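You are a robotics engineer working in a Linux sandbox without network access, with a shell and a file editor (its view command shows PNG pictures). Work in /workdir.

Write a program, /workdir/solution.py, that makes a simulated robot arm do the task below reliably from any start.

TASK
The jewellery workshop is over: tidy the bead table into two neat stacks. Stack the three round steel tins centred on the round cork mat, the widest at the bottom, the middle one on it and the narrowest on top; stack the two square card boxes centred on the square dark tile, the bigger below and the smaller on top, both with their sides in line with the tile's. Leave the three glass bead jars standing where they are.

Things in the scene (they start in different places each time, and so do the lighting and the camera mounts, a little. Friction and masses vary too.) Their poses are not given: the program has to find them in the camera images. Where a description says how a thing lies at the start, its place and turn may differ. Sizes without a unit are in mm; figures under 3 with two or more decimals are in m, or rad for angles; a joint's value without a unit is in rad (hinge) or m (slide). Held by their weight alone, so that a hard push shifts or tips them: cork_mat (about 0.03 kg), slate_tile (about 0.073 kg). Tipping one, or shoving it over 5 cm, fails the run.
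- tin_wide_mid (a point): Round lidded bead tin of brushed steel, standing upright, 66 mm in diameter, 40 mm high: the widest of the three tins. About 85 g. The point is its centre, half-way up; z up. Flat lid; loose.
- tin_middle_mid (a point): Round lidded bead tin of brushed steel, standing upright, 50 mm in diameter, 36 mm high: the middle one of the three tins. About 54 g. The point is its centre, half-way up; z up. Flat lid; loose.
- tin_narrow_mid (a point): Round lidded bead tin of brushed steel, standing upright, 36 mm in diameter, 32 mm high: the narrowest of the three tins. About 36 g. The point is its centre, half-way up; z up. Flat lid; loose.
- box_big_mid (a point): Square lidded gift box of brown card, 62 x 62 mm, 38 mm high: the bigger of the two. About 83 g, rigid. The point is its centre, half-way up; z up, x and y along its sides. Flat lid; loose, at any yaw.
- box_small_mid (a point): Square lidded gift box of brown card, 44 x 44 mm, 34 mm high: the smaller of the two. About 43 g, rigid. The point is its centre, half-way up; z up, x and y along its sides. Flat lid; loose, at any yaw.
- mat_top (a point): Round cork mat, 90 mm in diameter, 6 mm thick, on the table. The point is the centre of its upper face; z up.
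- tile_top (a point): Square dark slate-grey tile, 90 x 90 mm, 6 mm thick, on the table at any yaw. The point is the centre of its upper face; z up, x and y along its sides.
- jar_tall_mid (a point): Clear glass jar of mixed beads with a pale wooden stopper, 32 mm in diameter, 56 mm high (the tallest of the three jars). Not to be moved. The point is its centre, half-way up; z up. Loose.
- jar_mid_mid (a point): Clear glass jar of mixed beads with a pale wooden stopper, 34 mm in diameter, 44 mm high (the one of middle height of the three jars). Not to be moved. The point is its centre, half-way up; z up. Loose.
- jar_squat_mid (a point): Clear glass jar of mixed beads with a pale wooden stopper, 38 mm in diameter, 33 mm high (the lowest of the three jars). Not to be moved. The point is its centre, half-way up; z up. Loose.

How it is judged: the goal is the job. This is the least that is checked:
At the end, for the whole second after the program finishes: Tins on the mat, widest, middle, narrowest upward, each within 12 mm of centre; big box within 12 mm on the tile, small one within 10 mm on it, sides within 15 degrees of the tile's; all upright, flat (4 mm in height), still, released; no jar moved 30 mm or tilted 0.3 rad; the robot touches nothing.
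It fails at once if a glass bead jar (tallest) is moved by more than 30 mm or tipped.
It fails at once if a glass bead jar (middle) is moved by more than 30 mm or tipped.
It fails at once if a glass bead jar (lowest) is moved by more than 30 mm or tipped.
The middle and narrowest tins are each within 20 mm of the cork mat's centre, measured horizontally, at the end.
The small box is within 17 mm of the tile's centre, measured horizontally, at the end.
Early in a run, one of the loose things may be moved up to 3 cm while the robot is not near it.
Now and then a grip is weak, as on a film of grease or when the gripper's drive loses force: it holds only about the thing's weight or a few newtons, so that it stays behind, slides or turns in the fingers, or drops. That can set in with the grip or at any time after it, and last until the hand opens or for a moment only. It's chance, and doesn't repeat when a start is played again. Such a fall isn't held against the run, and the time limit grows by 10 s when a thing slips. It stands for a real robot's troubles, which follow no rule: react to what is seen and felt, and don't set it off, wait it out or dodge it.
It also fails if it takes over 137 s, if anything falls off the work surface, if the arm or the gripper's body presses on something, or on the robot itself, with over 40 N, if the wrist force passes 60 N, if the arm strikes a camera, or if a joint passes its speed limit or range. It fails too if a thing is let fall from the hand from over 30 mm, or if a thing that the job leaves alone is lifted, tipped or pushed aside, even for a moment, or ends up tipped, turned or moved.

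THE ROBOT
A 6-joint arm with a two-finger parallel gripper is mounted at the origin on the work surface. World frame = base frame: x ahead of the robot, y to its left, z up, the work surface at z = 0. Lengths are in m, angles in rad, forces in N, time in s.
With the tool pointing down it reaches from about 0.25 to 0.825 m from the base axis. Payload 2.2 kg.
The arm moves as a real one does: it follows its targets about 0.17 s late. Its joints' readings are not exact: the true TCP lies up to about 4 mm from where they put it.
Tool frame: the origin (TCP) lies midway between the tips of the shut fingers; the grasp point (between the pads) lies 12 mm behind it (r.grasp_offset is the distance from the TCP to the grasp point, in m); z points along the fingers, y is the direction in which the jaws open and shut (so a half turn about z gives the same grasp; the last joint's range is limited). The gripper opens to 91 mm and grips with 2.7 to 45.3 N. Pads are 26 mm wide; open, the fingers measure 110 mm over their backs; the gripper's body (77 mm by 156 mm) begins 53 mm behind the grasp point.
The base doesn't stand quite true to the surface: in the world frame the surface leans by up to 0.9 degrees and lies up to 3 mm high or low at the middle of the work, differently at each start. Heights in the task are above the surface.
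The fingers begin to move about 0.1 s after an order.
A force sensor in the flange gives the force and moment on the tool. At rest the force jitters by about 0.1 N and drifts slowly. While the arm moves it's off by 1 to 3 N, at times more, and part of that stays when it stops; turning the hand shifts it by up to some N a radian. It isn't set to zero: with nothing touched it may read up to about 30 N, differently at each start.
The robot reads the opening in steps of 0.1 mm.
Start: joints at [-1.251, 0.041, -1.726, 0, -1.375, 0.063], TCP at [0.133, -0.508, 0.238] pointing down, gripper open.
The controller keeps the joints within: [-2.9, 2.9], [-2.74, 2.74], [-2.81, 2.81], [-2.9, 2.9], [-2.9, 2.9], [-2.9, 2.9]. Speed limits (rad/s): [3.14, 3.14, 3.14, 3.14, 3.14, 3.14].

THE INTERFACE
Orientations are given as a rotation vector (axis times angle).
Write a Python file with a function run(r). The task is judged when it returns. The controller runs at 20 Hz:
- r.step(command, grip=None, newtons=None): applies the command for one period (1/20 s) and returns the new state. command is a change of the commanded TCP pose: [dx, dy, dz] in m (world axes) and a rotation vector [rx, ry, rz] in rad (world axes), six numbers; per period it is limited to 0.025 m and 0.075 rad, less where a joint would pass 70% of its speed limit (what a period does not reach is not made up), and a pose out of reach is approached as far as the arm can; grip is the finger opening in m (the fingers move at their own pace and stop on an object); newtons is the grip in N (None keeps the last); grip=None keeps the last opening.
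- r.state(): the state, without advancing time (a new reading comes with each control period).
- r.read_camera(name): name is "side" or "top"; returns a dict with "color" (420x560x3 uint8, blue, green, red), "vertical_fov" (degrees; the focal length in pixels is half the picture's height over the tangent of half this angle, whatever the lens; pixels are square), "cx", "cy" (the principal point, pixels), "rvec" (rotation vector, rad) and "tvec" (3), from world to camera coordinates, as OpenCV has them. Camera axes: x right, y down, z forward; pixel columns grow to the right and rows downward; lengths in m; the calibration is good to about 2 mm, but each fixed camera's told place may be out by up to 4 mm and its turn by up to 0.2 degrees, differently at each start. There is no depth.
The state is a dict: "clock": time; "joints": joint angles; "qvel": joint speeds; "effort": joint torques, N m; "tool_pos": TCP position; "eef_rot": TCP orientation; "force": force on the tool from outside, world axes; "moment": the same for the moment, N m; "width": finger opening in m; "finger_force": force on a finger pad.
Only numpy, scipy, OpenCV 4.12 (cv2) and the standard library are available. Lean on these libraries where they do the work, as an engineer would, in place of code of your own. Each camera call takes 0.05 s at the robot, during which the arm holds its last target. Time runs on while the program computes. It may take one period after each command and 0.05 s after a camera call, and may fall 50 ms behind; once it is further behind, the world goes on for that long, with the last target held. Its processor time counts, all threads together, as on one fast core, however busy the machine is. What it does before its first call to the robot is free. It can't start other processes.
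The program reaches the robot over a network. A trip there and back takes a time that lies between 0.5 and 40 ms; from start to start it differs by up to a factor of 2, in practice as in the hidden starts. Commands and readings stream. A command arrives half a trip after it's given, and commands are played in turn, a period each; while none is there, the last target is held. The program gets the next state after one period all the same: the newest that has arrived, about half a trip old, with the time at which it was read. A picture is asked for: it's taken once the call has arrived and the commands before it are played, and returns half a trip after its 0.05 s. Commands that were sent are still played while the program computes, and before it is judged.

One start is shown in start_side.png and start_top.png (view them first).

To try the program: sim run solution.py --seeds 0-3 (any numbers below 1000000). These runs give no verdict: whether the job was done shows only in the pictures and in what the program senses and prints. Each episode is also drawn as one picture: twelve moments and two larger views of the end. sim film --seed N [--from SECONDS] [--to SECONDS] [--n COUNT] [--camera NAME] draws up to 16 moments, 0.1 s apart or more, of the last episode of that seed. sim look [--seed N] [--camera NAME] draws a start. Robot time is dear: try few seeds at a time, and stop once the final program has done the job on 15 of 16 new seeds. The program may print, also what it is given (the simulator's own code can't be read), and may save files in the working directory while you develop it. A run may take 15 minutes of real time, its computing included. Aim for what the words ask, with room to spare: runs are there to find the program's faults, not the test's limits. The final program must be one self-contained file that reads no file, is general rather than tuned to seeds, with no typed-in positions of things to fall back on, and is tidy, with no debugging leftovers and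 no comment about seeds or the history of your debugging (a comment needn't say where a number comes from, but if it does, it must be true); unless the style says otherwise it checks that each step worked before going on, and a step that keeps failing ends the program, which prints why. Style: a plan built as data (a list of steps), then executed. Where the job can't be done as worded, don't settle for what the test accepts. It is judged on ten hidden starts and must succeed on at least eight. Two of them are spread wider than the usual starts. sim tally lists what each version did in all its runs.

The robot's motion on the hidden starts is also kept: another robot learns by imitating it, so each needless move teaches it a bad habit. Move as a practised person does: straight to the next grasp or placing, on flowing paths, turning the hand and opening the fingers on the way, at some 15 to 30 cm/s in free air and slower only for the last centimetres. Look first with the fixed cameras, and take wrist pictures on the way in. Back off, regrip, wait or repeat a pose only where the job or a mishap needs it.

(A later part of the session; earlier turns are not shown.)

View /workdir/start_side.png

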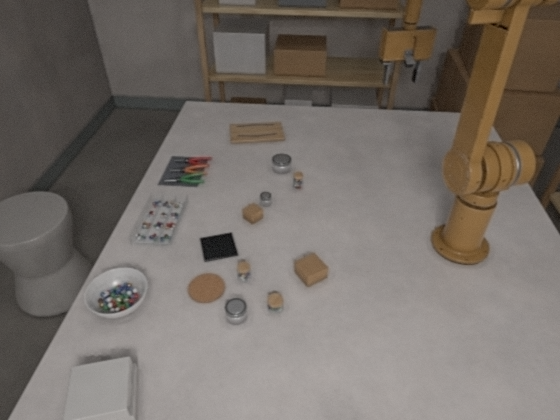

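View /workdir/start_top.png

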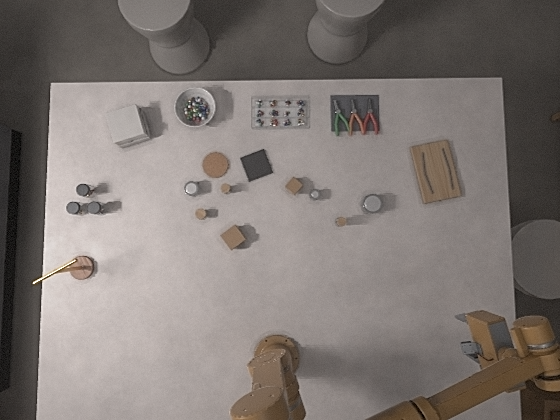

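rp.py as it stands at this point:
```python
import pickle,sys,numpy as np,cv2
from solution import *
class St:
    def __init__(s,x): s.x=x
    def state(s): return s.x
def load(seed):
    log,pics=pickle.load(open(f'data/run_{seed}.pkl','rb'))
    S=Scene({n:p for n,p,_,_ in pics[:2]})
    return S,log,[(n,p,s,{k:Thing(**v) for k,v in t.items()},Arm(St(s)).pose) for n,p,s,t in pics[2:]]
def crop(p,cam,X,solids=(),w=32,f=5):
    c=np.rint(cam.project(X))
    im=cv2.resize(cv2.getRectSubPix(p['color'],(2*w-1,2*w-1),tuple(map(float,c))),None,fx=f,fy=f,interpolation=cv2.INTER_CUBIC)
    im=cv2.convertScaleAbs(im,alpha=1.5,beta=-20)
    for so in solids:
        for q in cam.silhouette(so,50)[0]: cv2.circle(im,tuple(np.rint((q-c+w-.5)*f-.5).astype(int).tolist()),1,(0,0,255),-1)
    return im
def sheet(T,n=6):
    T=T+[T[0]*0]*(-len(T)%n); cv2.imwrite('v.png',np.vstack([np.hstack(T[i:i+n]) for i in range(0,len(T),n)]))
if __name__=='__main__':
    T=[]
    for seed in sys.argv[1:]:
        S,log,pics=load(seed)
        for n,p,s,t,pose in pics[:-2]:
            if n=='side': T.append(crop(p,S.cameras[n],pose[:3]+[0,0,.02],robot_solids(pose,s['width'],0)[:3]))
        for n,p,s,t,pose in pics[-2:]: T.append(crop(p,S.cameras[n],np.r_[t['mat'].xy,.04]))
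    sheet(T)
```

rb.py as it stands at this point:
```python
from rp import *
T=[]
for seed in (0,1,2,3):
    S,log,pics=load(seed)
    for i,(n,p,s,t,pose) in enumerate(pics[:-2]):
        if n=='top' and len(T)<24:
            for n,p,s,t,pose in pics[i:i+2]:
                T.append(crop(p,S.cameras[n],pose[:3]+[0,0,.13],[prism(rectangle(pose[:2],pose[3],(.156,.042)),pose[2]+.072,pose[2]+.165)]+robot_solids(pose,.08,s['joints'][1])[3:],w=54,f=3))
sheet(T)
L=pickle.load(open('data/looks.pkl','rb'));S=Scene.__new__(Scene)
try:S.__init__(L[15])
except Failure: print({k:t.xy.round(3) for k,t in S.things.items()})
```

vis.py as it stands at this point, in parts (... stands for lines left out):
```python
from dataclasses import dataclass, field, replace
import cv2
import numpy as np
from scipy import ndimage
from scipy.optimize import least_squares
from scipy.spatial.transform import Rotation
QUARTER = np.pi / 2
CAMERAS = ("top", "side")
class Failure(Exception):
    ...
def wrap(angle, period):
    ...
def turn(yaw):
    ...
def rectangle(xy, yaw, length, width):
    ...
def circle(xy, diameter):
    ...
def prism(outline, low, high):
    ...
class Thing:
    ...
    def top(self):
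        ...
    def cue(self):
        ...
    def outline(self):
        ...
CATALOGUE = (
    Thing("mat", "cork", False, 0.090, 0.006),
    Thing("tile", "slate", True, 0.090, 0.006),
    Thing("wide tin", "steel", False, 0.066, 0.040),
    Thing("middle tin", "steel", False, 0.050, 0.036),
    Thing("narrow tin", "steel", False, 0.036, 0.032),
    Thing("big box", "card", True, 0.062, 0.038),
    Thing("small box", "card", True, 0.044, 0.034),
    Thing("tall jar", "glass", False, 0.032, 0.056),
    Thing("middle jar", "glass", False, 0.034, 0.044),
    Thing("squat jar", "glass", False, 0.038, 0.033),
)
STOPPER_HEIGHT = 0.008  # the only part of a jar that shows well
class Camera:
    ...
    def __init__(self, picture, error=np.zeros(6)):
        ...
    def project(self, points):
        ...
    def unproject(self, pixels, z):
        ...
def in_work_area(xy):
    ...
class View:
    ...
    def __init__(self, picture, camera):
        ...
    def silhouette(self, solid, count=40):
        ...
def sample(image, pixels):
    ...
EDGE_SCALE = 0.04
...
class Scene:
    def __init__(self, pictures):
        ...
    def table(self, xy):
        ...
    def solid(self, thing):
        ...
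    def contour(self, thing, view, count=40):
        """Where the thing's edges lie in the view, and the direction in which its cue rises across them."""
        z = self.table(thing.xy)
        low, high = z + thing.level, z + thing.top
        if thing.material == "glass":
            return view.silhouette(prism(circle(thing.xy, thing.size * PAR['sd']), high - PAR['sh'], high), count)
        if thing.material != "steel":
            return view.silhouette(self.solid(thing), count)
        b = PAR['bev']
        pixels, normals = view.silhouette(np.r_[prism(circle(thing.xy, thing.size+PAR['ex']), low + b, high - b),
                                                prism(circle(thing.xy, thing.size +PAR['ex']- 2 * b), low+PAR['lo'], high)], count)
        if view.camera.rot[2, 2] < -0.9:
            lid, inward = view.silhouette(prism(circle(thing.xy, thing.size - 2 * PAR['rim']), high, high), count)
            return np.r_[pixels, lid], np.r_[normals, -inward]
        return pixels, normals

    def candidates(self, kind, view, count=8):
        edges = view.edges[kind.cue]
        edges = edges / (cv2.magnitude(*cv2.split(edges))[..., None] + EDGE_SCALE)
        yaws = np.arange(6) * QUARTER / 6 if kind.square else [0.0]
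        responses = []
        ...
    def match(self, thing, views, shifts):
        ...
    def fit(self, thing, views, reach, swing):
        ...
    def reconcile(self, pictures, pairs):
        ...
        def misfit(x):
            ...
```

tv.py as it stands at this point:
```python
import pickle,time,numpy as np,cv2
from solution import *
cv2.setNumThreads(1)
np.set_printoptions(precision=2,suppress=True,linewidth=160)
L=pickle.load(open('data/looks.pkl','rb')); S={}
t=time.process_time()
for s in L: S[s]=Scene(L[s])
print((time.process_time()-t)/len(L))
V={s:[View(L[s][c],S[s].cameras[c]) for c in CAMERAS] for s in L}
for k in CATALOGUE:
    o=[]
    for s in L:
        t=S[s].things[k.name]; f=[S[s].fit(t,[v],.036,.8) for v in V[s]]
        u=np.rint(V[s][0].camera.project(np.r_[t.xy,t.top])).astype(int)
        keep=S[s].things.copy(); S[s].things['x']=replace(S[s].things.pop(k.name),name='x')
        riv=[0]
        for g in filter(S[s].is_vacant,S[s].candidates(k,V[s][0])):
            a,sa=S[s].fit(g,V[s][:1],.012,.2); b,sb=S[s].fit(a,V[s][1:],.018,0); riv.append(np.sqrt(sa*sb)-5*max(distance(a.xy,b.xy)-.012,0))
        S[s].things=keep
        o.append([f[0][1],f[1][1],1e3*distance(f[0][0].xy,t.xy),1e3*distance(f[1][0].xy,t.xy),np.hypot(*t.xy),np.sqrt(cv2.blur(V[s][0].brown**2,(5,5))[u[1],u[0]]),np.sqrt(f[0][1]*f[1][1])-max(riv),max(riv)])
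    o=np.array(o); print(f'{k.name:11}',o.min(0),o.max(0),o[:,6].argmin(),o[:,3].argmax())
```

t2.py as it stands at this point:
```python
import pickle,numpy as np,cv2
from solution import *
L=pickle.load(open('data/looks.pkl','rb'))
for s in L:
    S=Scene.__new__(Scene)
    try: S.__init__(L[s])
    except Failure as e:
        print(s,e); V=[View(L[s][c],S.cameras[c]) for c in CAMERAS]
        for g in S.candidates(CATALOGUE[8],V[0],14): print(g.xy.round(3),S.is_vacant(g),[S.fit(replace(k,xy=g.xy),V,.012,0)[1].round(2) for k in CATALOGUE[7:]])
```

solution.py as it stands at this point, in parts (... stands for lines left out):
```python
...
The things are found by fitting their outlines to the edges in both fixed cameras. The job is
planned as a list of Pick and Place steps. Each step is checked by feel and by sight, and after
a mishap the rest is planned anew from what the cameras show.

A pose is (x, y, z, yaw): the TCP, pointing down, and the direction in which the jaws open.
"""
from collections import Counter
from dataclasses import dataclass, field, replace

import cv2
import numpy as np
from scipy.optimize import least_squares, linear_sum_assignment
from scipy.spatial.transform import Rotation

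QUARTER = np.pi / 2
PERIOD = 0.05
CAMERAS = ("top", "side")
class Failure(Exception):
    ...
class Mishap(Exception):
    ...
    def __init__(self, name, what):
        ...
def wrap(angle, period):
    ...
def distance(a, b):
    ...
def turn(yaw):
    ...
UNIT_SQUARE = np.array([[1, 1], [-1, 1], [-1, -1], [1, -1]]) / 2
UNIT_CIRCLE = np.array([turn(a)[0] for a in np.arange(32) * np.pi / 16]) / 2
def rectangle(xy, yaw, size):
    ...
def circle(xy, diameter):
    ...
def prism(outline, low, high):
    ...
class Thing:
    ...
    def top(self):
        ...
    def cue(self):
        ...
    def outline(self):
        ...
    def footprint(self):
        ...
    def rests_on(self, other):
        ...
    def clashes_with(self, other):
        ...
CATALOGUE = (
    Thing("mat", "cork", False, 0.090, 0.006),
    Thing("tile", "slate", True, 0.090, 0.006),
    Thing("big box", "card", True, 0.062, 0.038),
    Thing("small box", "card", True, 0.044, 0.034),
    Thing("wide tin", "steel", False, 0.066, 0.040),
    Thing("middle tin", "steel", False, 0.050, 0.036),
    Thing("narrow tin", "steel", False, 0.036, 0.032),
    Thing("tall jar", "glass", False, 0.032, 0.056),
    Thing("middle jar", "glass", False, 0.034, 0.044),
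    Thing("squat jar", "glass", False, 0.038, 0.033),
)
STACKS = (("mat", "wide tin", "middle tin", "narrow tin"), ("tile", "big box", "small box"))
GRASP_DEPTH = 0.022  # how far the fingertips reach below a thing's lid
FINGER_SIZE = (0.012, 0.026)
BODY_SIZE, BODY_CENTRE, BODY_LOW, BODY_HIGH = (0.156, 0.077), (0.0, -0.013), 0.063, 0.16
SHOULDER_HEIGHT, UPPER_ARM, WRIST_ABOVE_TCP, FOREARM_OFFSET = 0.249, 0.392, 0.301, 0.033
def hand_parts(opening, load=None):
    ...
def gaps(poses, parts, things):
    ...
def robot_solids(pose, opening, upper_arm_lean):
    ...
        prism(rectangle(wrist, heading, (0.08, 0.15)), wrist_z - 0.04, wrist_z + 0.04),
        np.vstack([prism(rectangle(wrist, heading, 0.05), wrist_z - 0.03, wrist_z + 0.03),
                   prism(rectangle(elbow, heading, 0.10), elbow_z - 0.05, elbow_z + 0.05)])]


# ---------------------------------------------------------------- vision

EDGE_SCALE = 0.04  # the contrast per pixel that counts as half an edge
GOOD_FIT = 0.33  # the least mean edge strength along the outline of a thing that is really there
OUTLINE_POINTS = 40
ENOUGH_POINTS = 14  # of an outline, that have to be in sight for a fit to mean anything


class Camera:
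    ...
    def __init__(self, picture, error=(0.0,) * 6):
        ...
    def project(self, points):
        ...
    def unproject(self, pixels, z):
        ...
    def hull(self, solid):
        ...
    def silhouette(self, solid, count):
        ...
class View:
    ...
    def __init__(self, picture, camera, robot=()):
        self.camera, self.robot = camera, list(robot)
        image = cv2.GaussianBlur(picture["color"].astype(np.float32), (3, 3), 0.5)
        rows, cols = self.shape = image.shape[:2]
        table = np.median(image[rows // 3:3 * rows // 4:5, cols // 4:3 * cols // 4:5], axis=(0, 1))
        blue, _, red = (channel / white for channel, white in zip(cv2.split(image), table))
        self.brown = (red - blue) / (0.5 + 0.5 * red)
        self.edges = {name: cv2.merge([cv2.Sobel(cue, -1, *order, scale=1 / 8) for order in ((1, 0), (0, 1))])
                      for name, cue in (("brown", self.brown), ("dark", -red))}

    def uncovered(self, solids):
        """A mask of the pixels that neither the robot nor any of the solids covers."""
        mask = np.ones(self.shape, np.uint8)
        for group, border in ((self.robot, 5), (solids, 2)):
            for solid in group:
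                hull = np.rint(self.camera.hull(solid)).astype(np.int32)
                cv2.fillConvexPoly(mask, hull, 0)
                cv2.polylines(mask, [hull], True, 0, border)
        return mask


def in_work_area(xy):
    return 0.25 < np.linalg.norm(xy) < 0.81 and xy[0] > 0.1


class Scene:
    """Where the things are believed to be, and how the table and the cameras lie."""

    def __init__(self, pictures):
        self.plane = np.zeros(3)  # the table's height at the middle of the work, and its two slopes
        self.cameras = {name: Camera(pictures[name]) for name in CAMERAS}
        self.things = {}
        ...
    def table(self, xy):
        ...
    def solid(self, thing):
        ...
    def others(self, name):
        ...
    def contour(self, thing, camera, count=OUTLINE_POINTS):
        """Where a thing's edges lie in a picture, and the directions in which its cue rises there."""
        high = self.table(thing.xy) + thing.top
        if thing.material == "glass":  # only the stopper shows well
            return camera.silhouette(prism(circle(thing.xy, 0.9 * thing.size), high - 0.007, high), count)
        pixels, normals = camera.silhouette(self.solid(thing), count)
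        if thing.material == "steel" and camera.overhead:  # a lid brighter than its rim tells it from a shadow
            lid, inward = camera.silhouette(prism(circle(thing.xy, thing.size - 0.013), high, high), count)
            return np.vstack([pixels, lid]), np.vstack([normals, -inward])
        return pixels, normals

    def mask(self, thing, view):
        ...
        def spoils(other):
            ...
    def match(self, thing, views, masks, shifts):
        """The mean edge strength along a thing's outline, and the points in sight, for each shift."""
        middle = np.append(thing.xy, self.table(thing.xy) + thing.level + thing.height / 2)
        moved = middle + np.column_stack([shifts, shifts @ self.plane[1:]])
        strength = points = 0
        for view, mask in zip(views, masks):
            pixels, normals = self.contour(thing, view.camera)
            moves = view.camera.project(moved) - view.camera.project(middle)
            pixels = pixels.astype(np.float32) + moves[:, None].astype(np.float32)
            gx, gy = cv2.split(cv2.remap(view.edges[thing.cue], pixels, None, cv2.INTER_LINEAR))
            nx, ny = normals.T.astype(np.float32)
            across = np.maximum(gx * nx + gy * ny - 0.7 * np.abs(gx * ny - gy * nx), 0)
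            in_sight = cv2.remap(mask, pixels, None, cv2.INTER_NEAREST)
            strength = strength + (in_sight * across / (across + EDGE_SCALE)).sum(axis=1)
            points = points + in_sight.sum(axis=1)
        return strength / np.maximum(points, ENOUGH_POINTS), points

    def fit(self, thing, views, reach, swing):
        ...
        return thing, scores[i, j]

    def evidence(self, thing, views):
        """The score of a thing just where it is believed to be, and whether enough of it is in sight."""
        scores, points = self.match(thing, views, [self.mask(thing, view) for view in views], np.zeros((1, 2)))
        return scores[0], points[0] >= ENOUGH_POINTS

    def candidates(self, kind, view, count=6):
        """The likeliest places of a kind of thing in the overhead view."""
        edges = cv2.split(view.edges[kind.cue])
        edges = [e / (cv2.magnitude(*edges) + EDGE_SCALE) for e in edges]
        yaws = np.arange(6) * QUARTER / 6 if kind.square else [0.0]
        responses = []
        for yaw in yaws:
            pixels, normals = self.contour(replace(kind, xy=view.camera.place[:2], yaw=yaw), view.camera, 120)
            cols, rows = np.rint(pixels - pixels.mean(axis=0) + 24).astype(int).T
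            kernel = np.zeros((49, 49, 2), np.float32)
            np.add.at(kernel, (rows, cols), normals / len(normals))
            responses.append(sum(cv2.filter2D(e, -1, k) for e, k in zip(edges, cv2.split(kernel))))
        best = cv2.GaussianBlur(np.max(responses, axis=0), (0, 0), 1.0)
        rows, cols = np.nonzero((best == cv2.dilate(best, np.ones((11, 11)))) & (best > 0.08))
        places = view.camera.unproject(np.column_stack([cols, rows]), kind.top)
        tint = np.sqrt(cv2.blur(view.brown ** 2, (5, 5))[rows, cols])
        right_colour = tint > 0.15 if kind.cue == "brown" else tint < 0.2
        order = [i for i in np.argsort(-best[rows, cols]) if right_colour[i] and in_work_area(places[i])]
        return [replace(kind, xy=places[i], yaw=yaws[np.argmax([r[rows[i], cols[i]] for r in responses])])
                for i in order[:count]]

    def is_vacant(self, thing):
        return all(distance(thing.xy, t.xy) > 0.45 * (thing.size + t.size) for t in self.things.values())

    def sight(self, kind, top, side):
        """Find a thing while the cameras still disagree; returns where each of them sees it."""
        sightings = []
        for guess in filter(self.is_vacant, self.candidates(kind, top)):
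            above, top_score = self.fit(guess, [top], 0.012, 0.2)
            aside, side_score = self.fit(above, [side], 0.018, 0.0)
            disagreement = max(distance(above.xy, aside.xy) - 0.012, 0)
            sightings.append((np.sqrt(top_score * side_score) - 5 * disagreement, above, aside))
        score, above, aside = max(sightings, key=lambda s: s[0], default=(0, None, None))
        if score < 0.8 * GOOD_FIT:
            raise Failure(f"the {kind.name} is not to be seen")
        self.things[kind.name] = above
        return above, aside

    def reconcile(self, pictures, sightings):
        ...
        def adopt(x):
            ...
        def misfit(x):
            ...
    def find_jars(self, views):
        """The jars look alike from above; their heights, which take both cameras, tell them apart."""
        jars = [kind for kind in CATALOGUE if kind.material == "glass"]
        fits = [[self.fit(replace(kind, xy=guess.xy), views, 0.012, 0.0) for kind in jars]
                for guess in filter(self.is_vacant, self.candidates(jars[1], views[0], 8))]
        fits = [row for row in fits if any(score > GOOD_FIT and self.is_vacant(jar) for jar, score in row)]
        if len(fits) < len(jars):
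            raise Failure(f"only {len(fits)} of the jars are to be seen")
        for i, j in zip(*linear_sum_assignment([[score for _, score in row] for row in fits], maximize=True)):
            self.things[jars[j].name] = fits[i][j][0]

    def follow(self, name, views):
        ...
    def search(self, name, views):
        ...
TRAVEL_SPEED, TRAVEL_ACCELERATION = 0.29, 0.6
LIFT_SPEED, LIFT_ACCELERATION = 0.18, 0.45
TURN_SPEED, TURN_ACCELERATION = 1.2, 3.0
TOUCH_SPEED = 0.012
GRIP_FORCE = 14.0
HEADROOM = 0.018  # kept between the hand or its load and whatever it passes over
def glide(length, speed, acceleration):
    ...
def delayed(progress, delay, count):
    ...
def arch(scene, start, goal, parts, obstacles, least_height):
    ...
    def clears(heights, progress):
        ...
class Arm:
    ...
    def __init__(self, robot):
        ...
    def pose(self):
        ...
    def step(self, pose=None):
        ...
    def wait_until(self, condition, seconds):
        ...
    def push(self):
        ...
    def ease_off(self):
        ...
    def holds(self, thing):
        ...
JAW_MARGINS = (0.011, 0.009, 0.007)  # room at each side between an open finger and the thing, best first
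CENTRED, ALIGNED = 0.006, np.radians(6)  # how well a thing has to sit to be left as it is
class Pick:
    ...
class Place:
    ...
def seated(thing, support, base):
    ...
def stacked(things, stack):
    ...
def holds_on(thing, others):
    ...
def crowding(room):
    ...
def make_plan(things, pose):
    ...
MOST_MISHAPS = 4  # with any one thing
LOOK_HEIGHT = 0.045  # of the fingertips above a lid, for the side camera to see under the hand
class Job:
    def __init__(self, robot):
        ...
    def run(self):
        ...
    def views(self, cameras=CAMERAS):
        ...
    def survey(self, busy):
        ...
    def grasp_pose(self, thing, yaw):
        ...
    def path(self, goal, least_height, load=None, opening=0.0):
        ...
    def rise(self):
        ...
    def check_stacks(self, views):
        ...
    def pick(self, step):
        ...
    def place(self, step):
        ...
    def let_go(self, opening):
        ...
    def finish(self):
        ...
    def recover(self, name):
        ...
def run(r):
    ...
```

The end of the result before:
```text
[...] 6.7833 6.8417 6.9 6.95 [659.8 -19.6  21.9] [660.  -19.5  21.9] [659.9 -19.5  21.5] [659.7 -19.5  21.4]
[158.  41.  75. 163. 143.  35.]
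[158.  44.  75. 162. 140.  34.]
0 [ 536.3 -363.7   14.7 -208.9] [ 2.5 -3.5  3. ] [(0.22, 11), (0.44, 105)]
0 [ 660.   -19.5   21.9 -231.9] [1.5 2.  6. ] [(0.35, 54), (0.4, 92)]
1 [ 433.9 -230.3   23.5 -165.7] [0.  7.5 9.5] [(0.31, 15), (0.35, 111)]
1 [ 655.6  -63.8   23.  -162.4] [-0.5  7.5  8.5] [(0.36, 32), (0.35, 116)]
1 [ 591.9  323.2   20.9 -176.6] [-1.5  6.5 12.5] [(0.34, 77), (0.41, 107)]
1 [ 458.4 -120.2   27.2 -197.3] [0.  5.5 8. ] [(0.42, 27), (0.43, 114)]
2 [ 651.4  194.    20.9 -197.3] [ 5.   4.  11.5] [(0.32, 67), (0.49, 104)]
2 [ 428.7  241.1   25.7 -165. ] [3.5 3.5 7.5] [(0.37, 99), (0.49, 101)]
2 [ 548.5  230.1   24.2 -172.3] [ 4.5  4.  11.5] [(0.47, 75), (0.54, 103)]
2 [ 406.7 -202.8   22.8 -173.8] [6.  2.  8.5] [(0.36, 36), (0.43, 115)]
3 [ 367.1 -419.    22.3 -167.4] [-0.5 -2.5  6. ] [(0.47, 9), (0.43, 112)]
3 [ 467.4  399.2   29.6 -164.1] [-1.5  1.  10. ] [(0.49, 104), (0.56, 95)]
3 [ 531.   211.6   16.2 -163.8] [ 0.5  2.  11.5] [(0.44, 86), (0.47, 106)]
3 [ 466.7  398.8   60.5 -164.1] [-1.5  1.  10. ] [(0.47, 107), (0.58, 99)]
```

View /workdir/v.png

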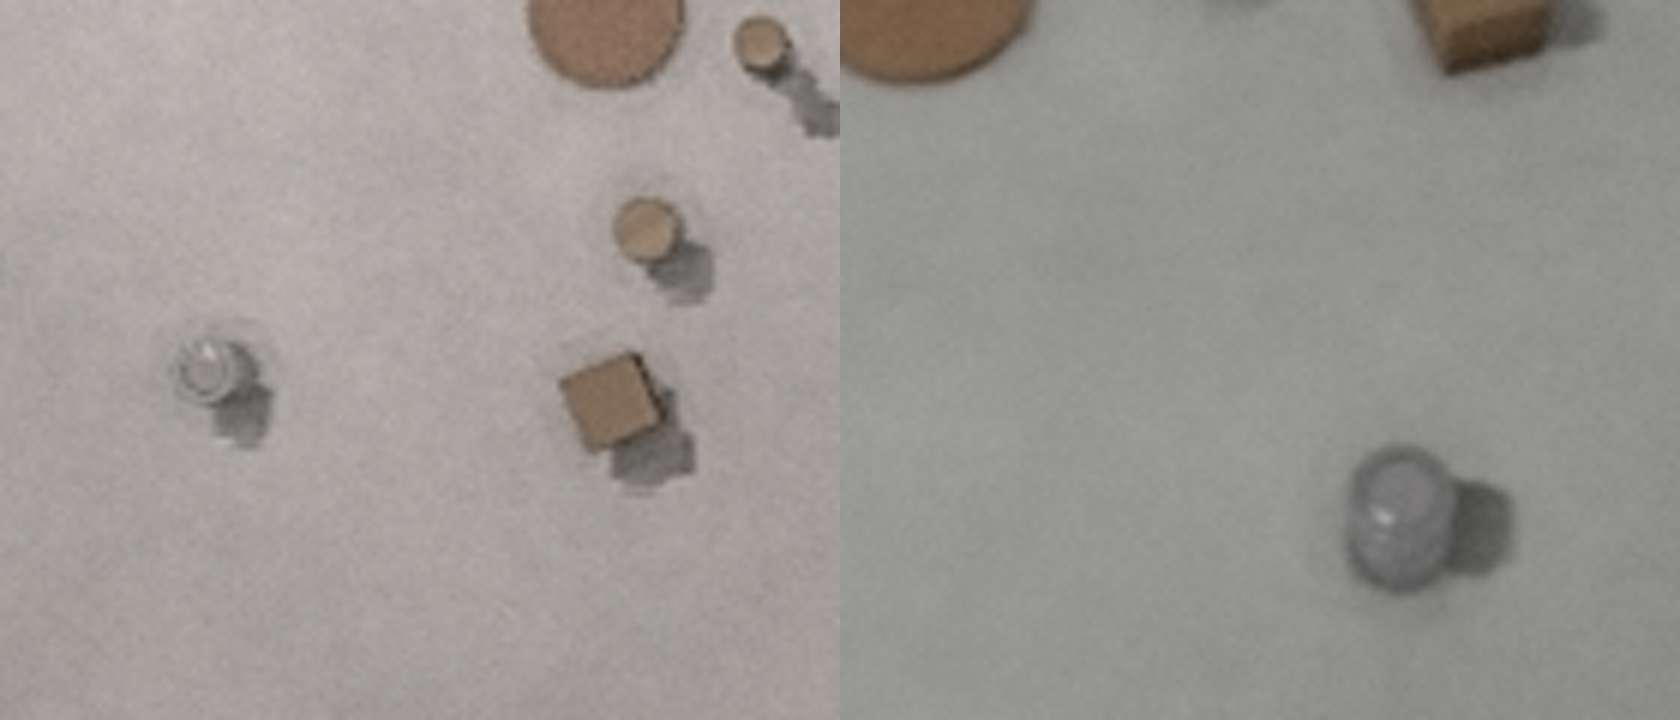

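```bash
cd /workdir; cat > rb.py <<'E'
from rp import *
np.set_printoptions(precision=1,suppress=True,linewidth=170)
T=[]
for seed,ks in ((0,(0,1)),(1,(2,3)),(2,(0,1))):
    S,log,pics=load(seed); I=[i for i,p in enumerate(pics) if p[0]=='top']
    for i in (I[ks[0]],I[ks[1]],I[-1]):
        for n,p,s,t,pose in pics[i:i+2]:
            b=t['big box']; T.append(crop(p,S.cameras[n],np.r_[b.xy,.03],[S.solid(b),S.solid(t['tile'])]+robot_solids(pose,s['width'],0)[:2],w=23,f=7))
        print(seed,pose[:3]*1e3,b.xy*1e3,Rotation.from_rotvec(s['eef_rot']).as_matrix()[:,2]*1e3,s['width'])
sheet(T)
S,log,pics=load(0)
for c,k,s,t in log:
    if 3.5<s['clock']<4.5 or 6.2<s['clock']<7.5: print(round(s['clock'],2),t[:3]*1e3,(s['tool_pos']-t[:3])*1e3,s['force'],round(s['width']*1e3,1),round(s['finger_force'],1))
E
python3 rb.py
```

View /workdir/v.png

```text
0 [ 536.4 -363.8   13.6] [ 536.4 -363.5] [   -0.4     0.4 -1000. ] 0.080886
0 [659.9 -19.5  21.5] [659.4 -19.1] [    1.1     0.1 -1000. ] 0.064904
0 [ 200.6 -497.2  200.3] [656.9 -11.6] [    0.2    -0.1 -1000. ] 0.087962
1 [591.8 323.2  19.5] [591.1 323.6] [    0.2     0.3 -1000. ] 0.080886
1 [ 458.4 -120.2   27. ] [ 458.  -119.9] [    0.8    -0.1 -1000. ] 0.064904
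1 [ 201.2 -499.1  201.9] [ 455.5 -114.4] [    0.8    -1.5 -1000. ] 0.07198
2 [651.5 194.   19.8] [651.6 194.5] [   -0.6    -0.1 -1000. ] 0.080886
2 [428.6 241.   25.5] [428.  241.2] [    1.1     0.8 -1000. ] 0.064904
2 [ 201.1 -499.2  201.7] [430.5 241.2] [    0.7    -1.1 -1000. ] 0.07198
3.52 [ 536.4 -363.5   16.6] [ 0.7 -1.2 23.9] [  7.8   4.  -11.5] 84.1 0.0
3.57 [ 536.4 -363.5   13.7] [ 0.4 -0.8 18.9] [  7.6   3.1 -10.9] 84.1 0.0
3.62 [ 536.4 -363.5   12.2] [ 0.1 -0.5 13.8] [  7.4   3.5 -11.6] 84.1 0.0
3.67 [ 536.4 -363.5   11.7] [-0.1 -0.4  9.2] [  7.5   3.8 -11.2] 84.1 0.0
3.72 [ 536.4 -363.5   11.7] [-0.1 -0.3  5.6] [  7.5   3.9 -11.4] 84.1 0.0
3.93 [ 536.4 -363.5   11.7] [ 0.4 -0.5  1.5] [  7.4   3.8 -11.1] 71.1 0.0
3.98 [ 536.4 -363.5   11.7] [ 0.4 -0.5  1.4] [  7.3   3.7 -10.3] 65.6 0.5
4.03 [ 536.6 -362.9   12.2] [ 0.2 -1.   1. ] [  7.4   3.9 -10. ] 61.9 14.0
4.08 [ 537.1 -361.4   13.6] [-0.3 -2.6 -0.4] [  7.5   3.7 -10.3] 61.9 14.0
4.13 [ 538.2 -358.4   16.2] [-1.4 -5.5 -3.1] [ 7.4  2.8 -9.8] 61.9 14.0
4.18 [ 539.9 -353.6   20.2] [-2.7 -9.8 -7.1] [ 7.4  2.7 -9.4] 61.9 14.0
4.23 [ 542.3 -347.    25.7] [ -4.6 -15.1 -12.6] [ 7.5  1.7 -8.8] 61.9 14.0
4.28 [ 545.3 -338.5   32.3] [ -6.7 -20.9 -18.7] [  7.9   2.6 -12.4] 61.9 14.0
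4.33 [ 548.9 -328.3   39.9] [ -9.7 -26.3 -23.7] [  6.9   2.9 -12.3] 61.9 14.0
4.38 [ 553.1 -316.6   48. ] [-12.1 -31.8 -27.1] [  6.5   3.2 -12.3] 61.9 14.0
4.43 [ 557.7 -303.9   56. ] [-13.6 -37.1 -28.9] [  7.    3.1 -11.9] 61.9 14.0
4.48 [ 562.4 -290.6   63.6] [-14.7 -41.2 -29.4] [  7.3   3.4 -12.1] 61.9 14.0
6.23 [659.4 -19.1  24.4] [ 2.8 -0.7  7.3] [  8.5   1.  -11.2] 61.9 14.0
6.28 [659.4 -19.1  23.8] [ 2.2 -0.7  5.8] [  8.1   1.3 -11.6] 61.9 14.0
6.33 [659.4 -19.1  23.2] [ 1.6 -0.7  4.8] [  8.8   1.2 -11.2] 61.9 14.0
6.38 [659.4 -19.1  22.6] [ 1.3 -0.7  4.3] [  8.9   1.2 -11.3] 61.9 14.0
6.43 [659.4 -19.1  22. ] [ 1.1 -0.7  4. ] [  8.6   1.2 -11.1] 61.9 14.0
6.48 [659.4 -19.1  21.4] [ 0.9 -0.8  3.8] [  8.6   1.3 -11.1] 61.9 14.0
6.53 [659.4 -19.1  20.8] [ 0.8 -0.8  3.6] [  8.7   0.9 -10.9] 61.9 14.0
6.58 [659.4 -19.1  20.2] [ 0.6 -0.8  3.5] [  8.8   1.3 -11. ] 61.9 14.0
6.63 [659.4 -19.1  19.6] [ 0.5 -0.7  3.4] [  8.6   1.5 -11. ] 61.9 14.0
6.68 [659.4 -19.1  19. ] [ 0.4 -0.7  3.3] [  9.3   1.3 -11.2] 61.9 14.0
6.73 [659.4 -19.1  18.4] [ 0.4 -0.5  3.5] [ 8.6  0.8 -5.9] 61.9 14.0
6.78 [659.4 -19.1  21.9] [ 0.5 -0.5  0. ] [ 7.8  0.8 -3.5] 61.9 14.0
6.95 [659.4 -19.1  21.9] [ 0.4 -0.4 -0.5] [  8.3   1.6 -10.8] 69.5 0.0
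7.0 [659.4 -19.1  21.9] [ 0.4 -0.4 -0.4] [  8.6   1.9 -10.7] 74.8 0.0
7.05 [659.4 -19.1  22.4] [ 0.5 -0.4 -0.8] [  9.    1.1 -10.2] 80.0 0.0
7.1 [659.4 -19.1  23.7] [ 0.4 -0.4 -2.2] [  8.7   1.6 -10.6] 82.6 0.0
7.15 [659.4 -19.1  26.2] [ 0.4 -0.4 -4.7] [  8.4   1.3 -11. ] 83.6 0.0
7.2 [659.4 -19.1  30. ] [ 0.4 -0.4 -8.5] [  8.8   1.7 -10.7] 83.8 0.0
7.25 [659.  -19.5  35.2] [  0.2  -0.1 -13.6] [  8.8   1.2 -11.7] 83.9 0.0
7.3 [657.8 -20.7  41.5] [  0.3   1.1 -18.8] [  9.    1.  -11.5] 83.9 0.0
7.35 [655.5 -23.   48.7] [  1.7   3.4 -23. ] [  9.4   1.5 -11. ] 83.9 0.0
7.4 [651.9 -26.6  56.4] [  4.7   7.  -25.9] [  8.7   1.2 -11.1] 84.1 0.0
7.45 [646.8 -31.6  63.6] [  9.3  12.  -26.5] [  8.8   2.  -11.7] 85.8 0.0
```

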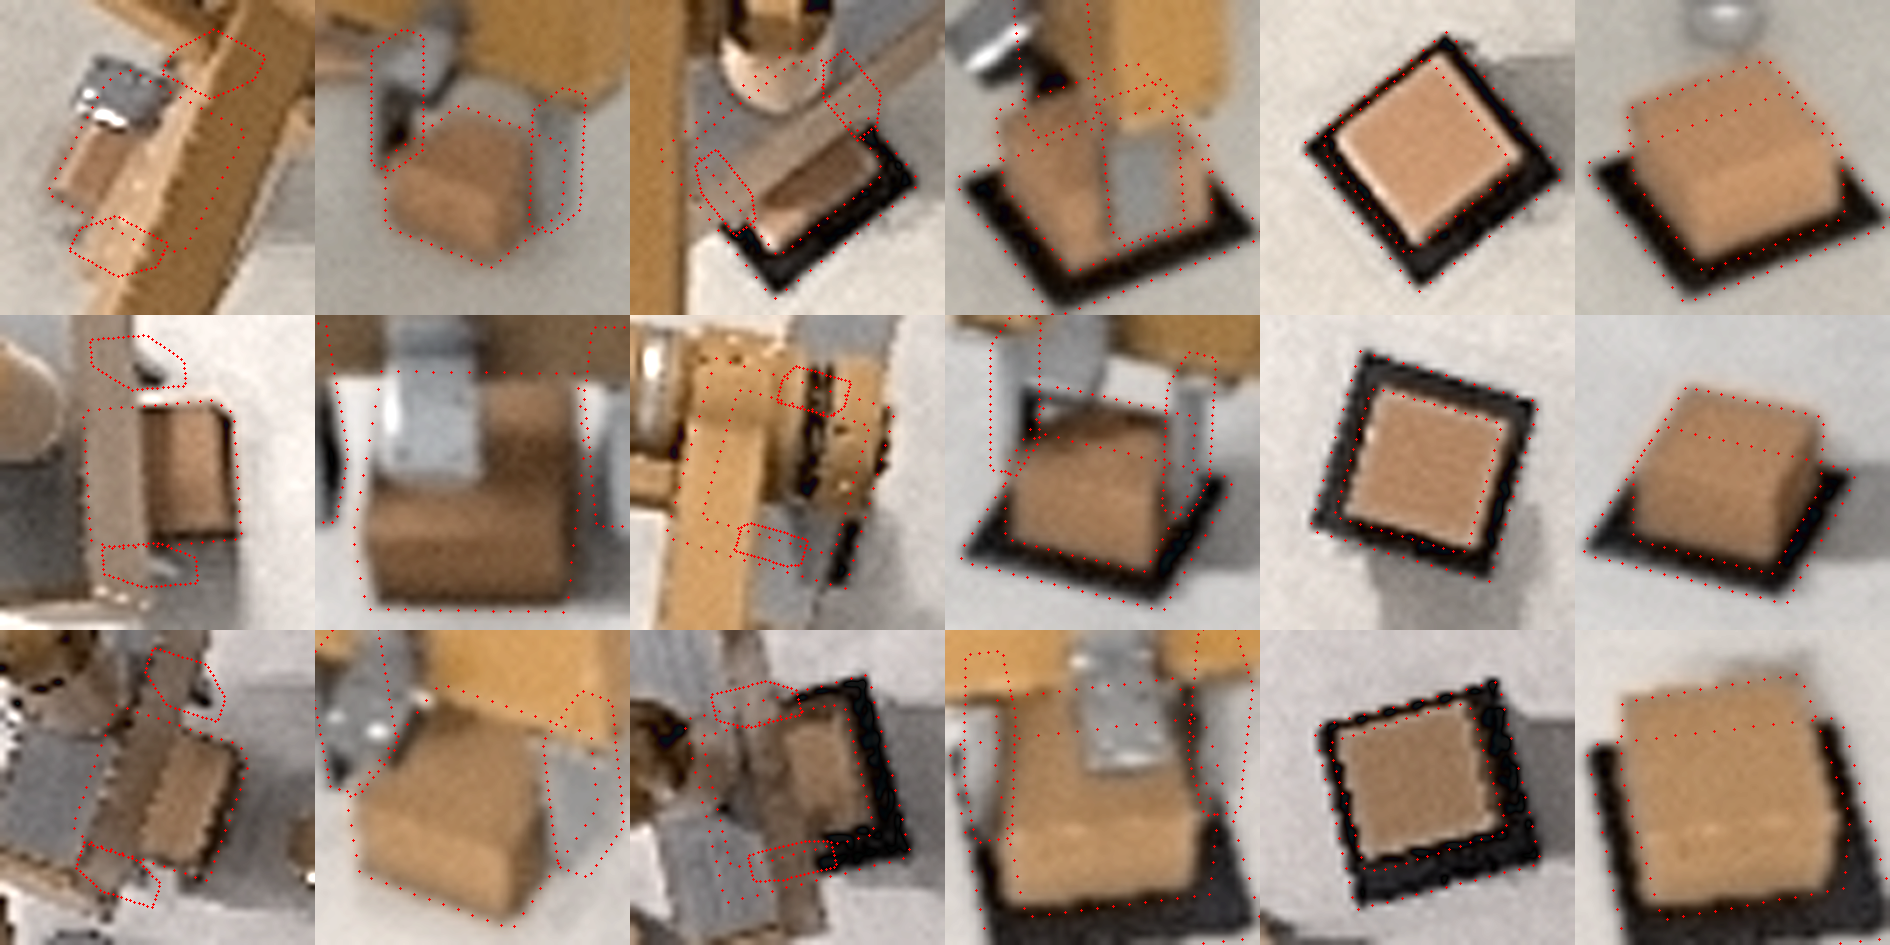

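```bash
cd /workdir; cat > rb.py <<'E'
from rp import *
np.set_printoptions(precision=1,suppress=True,linewidth=170)
T=[]
for seed,nm,ba in ((2,'big box','tile'),(1,'wide tin','mat')):
    S,log,pics=load(seed)
    for n,p,s,t,pose in pics:
        if t[nm].level>0:
            S.things=t; b=replace(t[nm],xy=t[ba].xy); T.append(crop(p,S.cameras[n],np.r_[b.xy,.03],[S.solid(b)],w=23,f=7))
            v=View(p,S.cameras[n],robot_solids(pose,s['width'],s['joints'][1])); f,sc=S.fit(b,[v],.012,.2); print(seed,n,s['clock'],(f.xy-b.xy)*1e3,round(sc,2))
sheet(T)
E
python3 rb.py
```

View /workdir/v.png

```text
2 top 7.8333 [10.  -3.5] 0.45
2 side 7.8833 [3.  0.5] 0.51
2 side 8.7917 [3. 0.] 0.53
2 top 9.6583 [-1. -4.] 0.45
2 side 9.7083 [ 2.5 -1. ] 0.53
2 top 13.1667 [10.5  2. ] 0.5
2 side 13.2167 [ 2.5 -1. ] 0.53
2 side 14.275 [ 3.  -1.5] 0.53
2 top 15.7917 [10.5  2. ] 0.5
2 side 15.8417 [ 3.  -1.5] 0.53
1 top 6.4667 [-20. -20.] 0.0
1 side 6.5167 [3.5 0.5] 0.35
1 side 8.425 [-20. -20.] 0.0
1 top 9.275 [5. 4.] 0.4
1 side 9.3333 [-20. -20.] 0.0
1 top 12.2333 [5. 4.] 0.4
1 side 12.2917 [3. 1.] 0.53
1 side 13.4417 [4.5 1. ] 0.53
1 top 15.3 [5. 4.] 0.39
1 side 15.35 [4.5 1. ] 0.53
```

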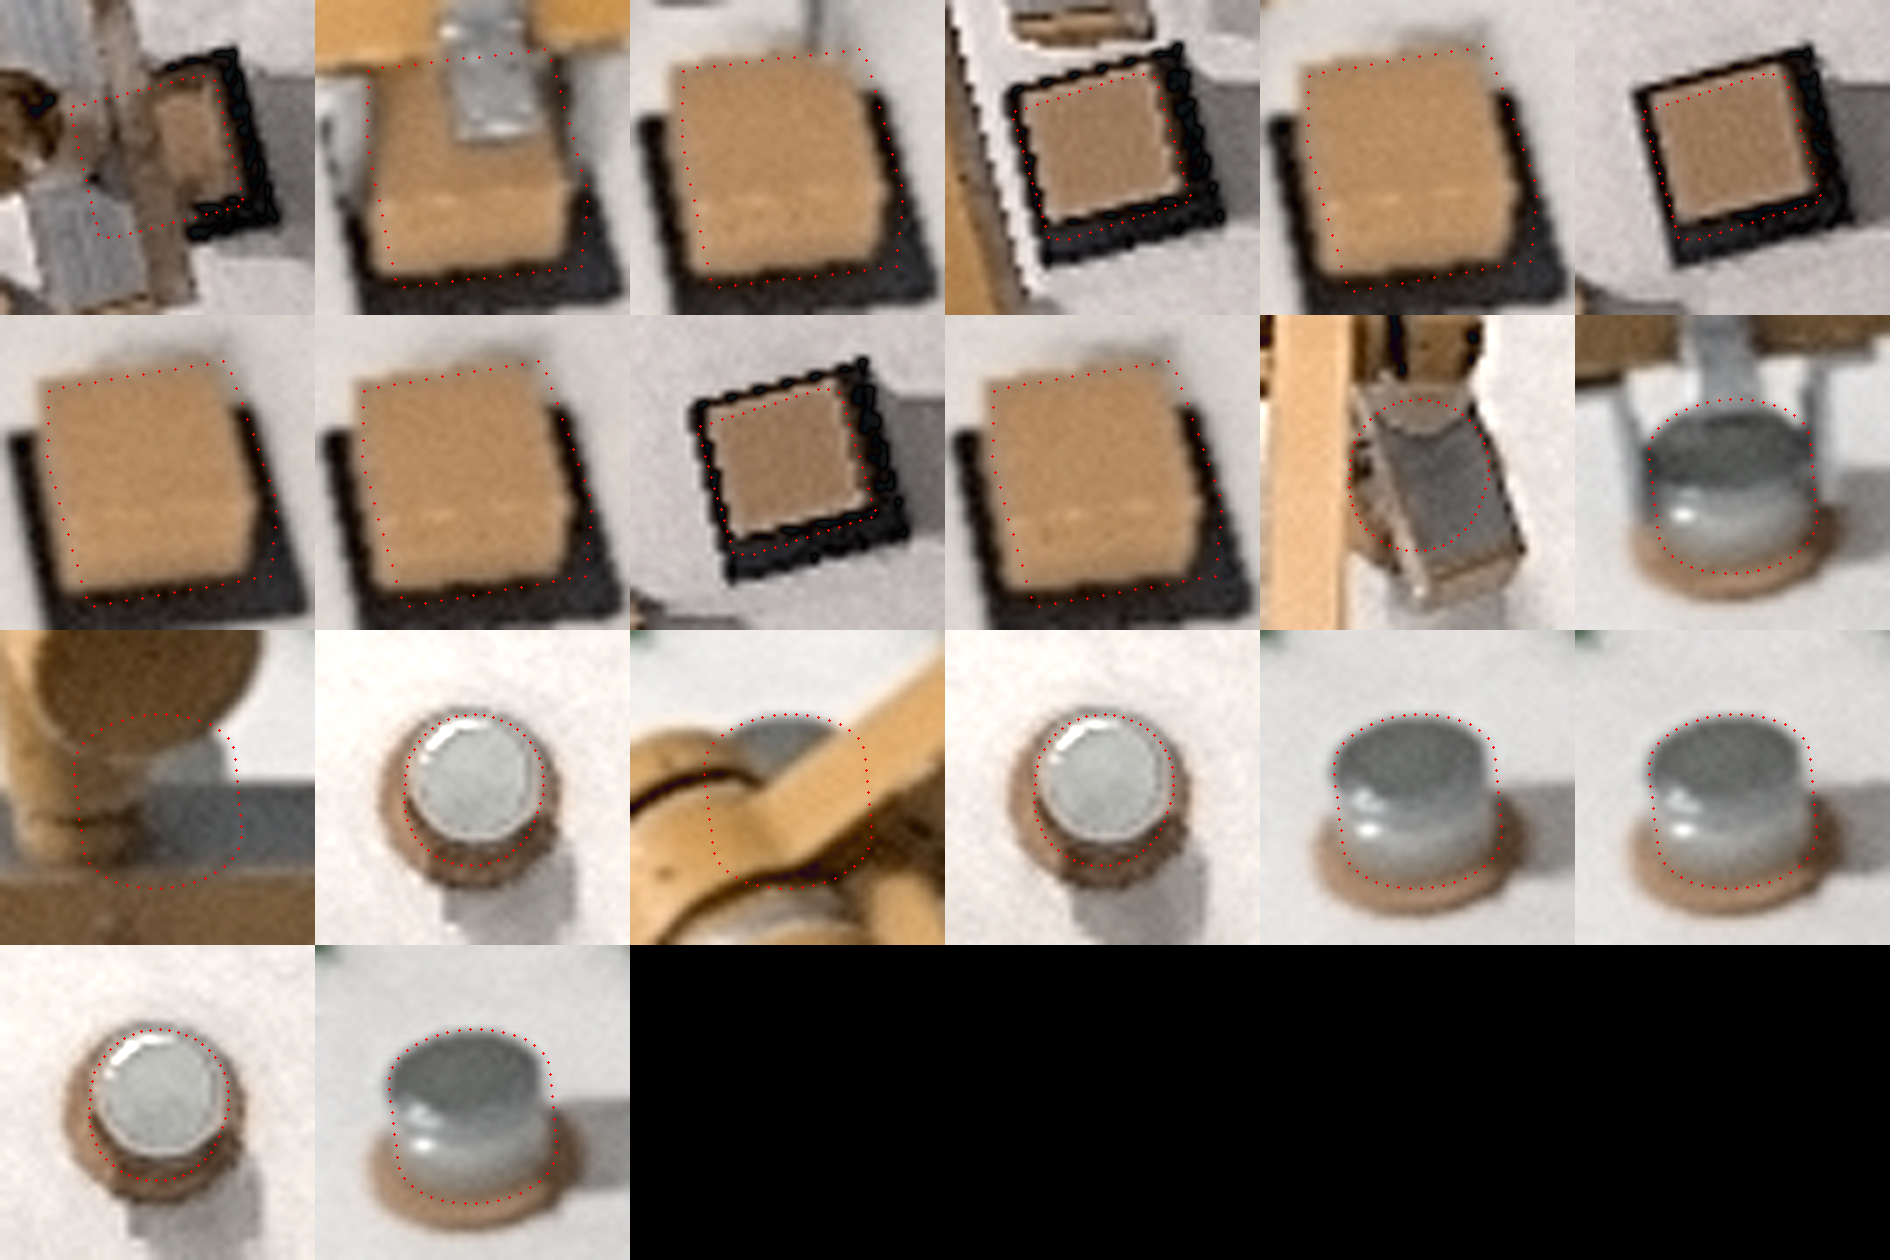

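```bash
cd /workdir; python3 - <<'E'
s=open('solution.py').read()
def sub(a,b,new):
    global s
    i=s.index(a); j=s.index(b,i); s=s[:i]+new+s[j:]
sub('        self.brown = (red','    def uncovered','''        self.brown = (red - blue) / (0.5 + 0.5 * cv2.blur(red, (9, 9)))
        self.edges = {name: cv2.merge([cv2.Sobel(cue, -1, *order, scale=1 / 8) for order in ((1, 0), (0, 1))])
                      for name, cue in (("brown", self.brown), ("dark", -red), ("blue", blue))}

    def strength(self, cue, pixels, normals):
        """How clearly, from 0 to 1, a cue rises along the normals at rows of pixels."""
        nx, ny = normals.T.astype(np.float32)

        def rise(name, sense):
            gx, gy = cv2.split(cv2.remap(self.edges[name], pixels, None, cv2.INTER_LINEAR))
            return np.maximum(sense(gx * nx + gy * ny) - 0.7 * np.abs(gx * ny - gy * nx), 0)

        contrast = rise(cue, np.positive)
        if cue == "brown":  # the cameras smear colour, so brightness has to pin the edge down
            contrast = np.sqrt(contrast * rise("blue", np.abs))
        return contrast / (contrast + EDGE_SCALE)

''')
sub('            gx, gy = cv2.split(cv2.remap(view.edges[thing.cue]','            points = points +','''            in_sight = cv2.remap(mask, pixels, None, cv2.INTER_NEAREST)
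            strength = strength + (in_sight * view.strength(thing.cue, pixels, normals)).sum(axis=1)
''')
sub('    def candidates(','    def is_vacant','''    def candidates(self, kind, view, count=4):
        """The likeliest places of a kind of thing in one view, from a sweep over the work area."""
        pitch, block = 0.004, 40  # within a block of the grid the outline hardly changes shape
        grid = np.moveaxis(np.mgrid[0.12:0.8:pitch, -0.7:0.7:pitch], 0, -1)
        lids = view.camera.project(np.dstack([grid, self.table(grid) + kind.top])).astype(np.float32)
        tint = np.sqrt(np.abs(cv2.remap(cv2.blur(view.brown ** 2, (5, 5)), lids, None, cv2.INTER_LINEAR)))
        radius = np.linalg.norm(grid, axis=-1)
        possible = (radius > 0.25) & (radius < 0.81) & (tint > 0.15 if kind.cue == "brown" else tint < 0.2)
        yaws = np.arange(6) * QUARTER / 6 if kind.square else [0.0]
        scores = np.zeros((*radius.shape, len(yaws)), np.float32)
        mask = view.uncovered([])
        for i, j in product(range(0, grid.shape[0], block), range(0, grid.shape[1], block)):
            cell = np.s_[i:i + block, j:j + block]
            places = grid[cell][possible[cell]]
            for k, yaw in enumerate(yaws if len(places) else []):
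                model = replace(kind, xy=places.mean(axis=0), yaw=yaw)
                score, points = self.match(model, [view], [mask], places - model.xy)
                scores[cell][possible[cell], k] = score * np.minimum(points / OUTLINE_POINTS, 1)
        best = scores.max(axis=-1)
        peaks = np.argwhere((best == cv2.dilate(best, np.ones((11, 11)))) & (best > 0.1))
        return [replace(kind, xy=grid[i, j], yaw=yaws[scores[i, j].argmax()])
                for i, j in sorted(peaks, key=lambda peak: -best[tuple(peak)])[:count]]

''')
sub('        for guess in filter(self.is_vacant, self.candidates(kind, top))','        score, above, aside = max','''        guesses = self.candidates(kind, top)
        if kind.material == "steel":  # glare can wash a tin out from above
            guesses += self.candidates(kind, side)
        for guess in filter(self.is_vacant, guesses):
            above, top_score = self.fit(guess, [top], 0.012, 0.1)
            aside, side_score = self.fit(replace(guess, yaw=above.yaw), [side], 0.018, 0.0)
            disagreement = max(distance(above.xy, aside.xy) - 0.012, 0)
            sightings.append((top_score ** 0.4 * side_score ** 0.6 - 5 * disagreement, above, aside))
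''')
sub('def in_work_area','class Scene','')
s=s.replace("import dataclass, field, replace\n","import dataclass, field, replace\nfrom itertools import product\n")
s=s.replace("self.candidates(jars[1], views[0], 8)","self.candidates(jars[1], views[0], 10)")
sub('        pixels, normals = camera.silhouette(self.solid(thing), count)','    def mask(','''        if thing.material != "steel":
            return camera.silhouette(self.solid(thing), count)
        # A tin's lid has a dark rim, whose inner edge shows best from above and its outer edge from the side.
        if camera.overhead:
            lid, normals = camera.silhouette(prism(circle(thing.xy, thing.size - 0.013), high, high), count)
            normals = -normals
        else:
            lid, normals = camera.silhouette(prism(circle(thing.xy, thing.size - P[0]), high - P[1], high - P[1]), count)
        if thing.level > 0:  # against the mat or another tin its body has no dependable edge
            return lid, normals
        body, inward = camera.silhouette(self.solid(thing), count)
        every = 1 if camera.overhead else 2
        return np.vstack([lid[::every], body]), np.vstack([normals[::every], inward])

''')
s=s.replace("EDGE_SCALE = 0.04","P=[0.002,0.0]\nEDGE_SCALE = 0.04")
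open('solution.py','w').write(s)
E
sed -i "s/S\[s\].candidates(k,V\[s\]\[0\]))/S[s].candidates(k,V[s][0],6)+S[s].candidates(k,V[s][1],6))/; s/np.sqrt(sa\*sb)/sa**.4*sb**.6/; s/np.sqrt(f\[0\]\[1\]\*f\[1\]\[1\])/f[0][1]**.4*f[1][1]**.6/" tv.py
cat >> tv.py <<'E'
import sys
if len(sys.argv)>1:
  for a in (-.002,0,.002,.004):
   for b in (-.003,-.0015,0,.0015):
    P[:]=a,b;o=[]
    for s in L:
        for k in CATALOGUE[4:7]:
            t=S[s].things[k.name]; f,sc=S[s].fit(replace(t,level=1e-5),V[s][1:],.012,0); o.append([*(f.xy-t.xy)*1e3,sc])
    o=np.array(o);print(a,b,o.mean(0),o.std(0),abs(o).max(0),o[:,2].min())
E
python3 tv.py x; python3 rb.py
```

```text
2 top 7.8333 [ 10.5 -11.5] 0.56
2 side 7.8833 [ 6. -4.] 0.65
2 side 8.7917 [ 5.5 -2.5] 0.64
2 top 9.6583 [4.5 0.5] 0.59
2 side 9.7083 [ 6.  -2.5] 0.64
2 top 13.1667 [7.5 4. ] 0.68
2 side 13.2167 [ 6. -3.] 0.63
2 side 14.275 [ 5.5 -3. ] 0.63
2 top 15.7917 [10.  -1.5] 0.66
2 side 15.8417 [ 6. -3.] 0.63
1 top 6.4667 [-20. -20.] 0.0
1 side 6.5167 [ 0.5 -2. ] 0.54
1 side 8.425 [-20. -20.] 0.0
1 top 9.275 [4.5 4. ] 0.49
1 side 9.3333 [-20. -20.] 0.0
1 top 12.2333 [4.5 4. ] 0.49
1 side 12.2917 [ 2.5 -4. ] 0.63
1 side 13.4417 [ 2.  -3.5] 0.65
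1 top 15.3 [4.5 4. ] 0.46
1 side 15.35 [ 2.  -3.5] 0.65
Traceback (most recent call last):
  File "/workdir/tv.py", line 7, in <module>
    for s in L: S[s]=Scene(L[s])
                     ~~~~~^^^^^^
  File "/workdir/solution.py", line 258, in __init__
    self.find_jars(views)
    ~~~~~~~~~~~~~~^^^^^^^
  File "/workdir/solution.py", line 408, in find_jars
    raise Failure(f"only {len(fits)} of the jars are to be seen")
solution.Failure: only 2 of the jars are to be seen
```

```bash
cd /workdir; sed -i 's/print(s,e);/print(s,e,{k:t.xy.round(3).tolist() for k,t in S.things.items()});/; s/\[1\].round(2) for/[1].round(2).item() for/' t2.py; python3 t2.py | head -50; cat > rc.py <<'E'
from rp import *
S,log,pics=load(2);T=[]
for n,p,s,t,pose in pics[-2:]:
  v=View(p,S.cameras[n])
  for nm in ('tile','small box'):
    c=np.rint(v.camera.project(np.r_[t[nm].xy,.02])).astype(int); sl=np.s_[c[1]-20:c[1]+20,c[0]-20:c[0]+20]
    im=p['color'].astype(np.float32)
    for a in (im,v.brown*300+50,(im[...,2]-im[...,0])*3+50,np.hypot(*cv2.split(v.edges['blue']))*800):
        a=a[sl]; a=np.dstack([a]*3) if a.ndim==2 else a; T.append(cv2.resize(a.clip(0,255).astype(np.uint8),None,fx=6,fy=6,interpolation=0))
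sheet(T,8)
E
python3 rc.py
```

View /workdir/v.png

```text
15 only 2 of the jars are to be seen {'mat': [0.619, 0.228], 'tile': [0.506, 0.009], 'big box': [0.643, -0.237], 'small box': [0.397, 0.212], 'wide tin': [0.575, -0.323], 'middle tin': [0.516, -0.153], 'narrow tin': [0.596, 0.125]}
[0.592 0.128] False [0.54, 0.55, 0.41]
[0.492 0.192] True [0.27, 0.38, 0.53]
[ 0.452 -0.22 ] True [0.39, 0.5, 0.42]
[0.408 0.204] False [0.39, 0.43, 0.44]
[0.3   0.696] True [0.32, 0.3, 0.26]
[ 0.664 -0.224] False [0.28, 0.37, 0.32]
[ 0.752 -0.296] True [0.2, 0.3, 0.29]
[ 0.516 -0.5  ] True [0.16, 0.17, 0.19]
[ 0.624 -0.212] False [0.29, 0.3, 0.31]
[0.288 0.616] True [0.29, 0.29, 0.28]
[ 0.536 -0.6  ] True [0.13, 0.14, 0.19]
[ 0.128 -0.628] True [0.13, 0.13, 0.13]
[ 0.656 -0.256] False [0.2, 0.32, 0.29]
[0.32 0.62] True [0.25, 0.26, 0.27]
```

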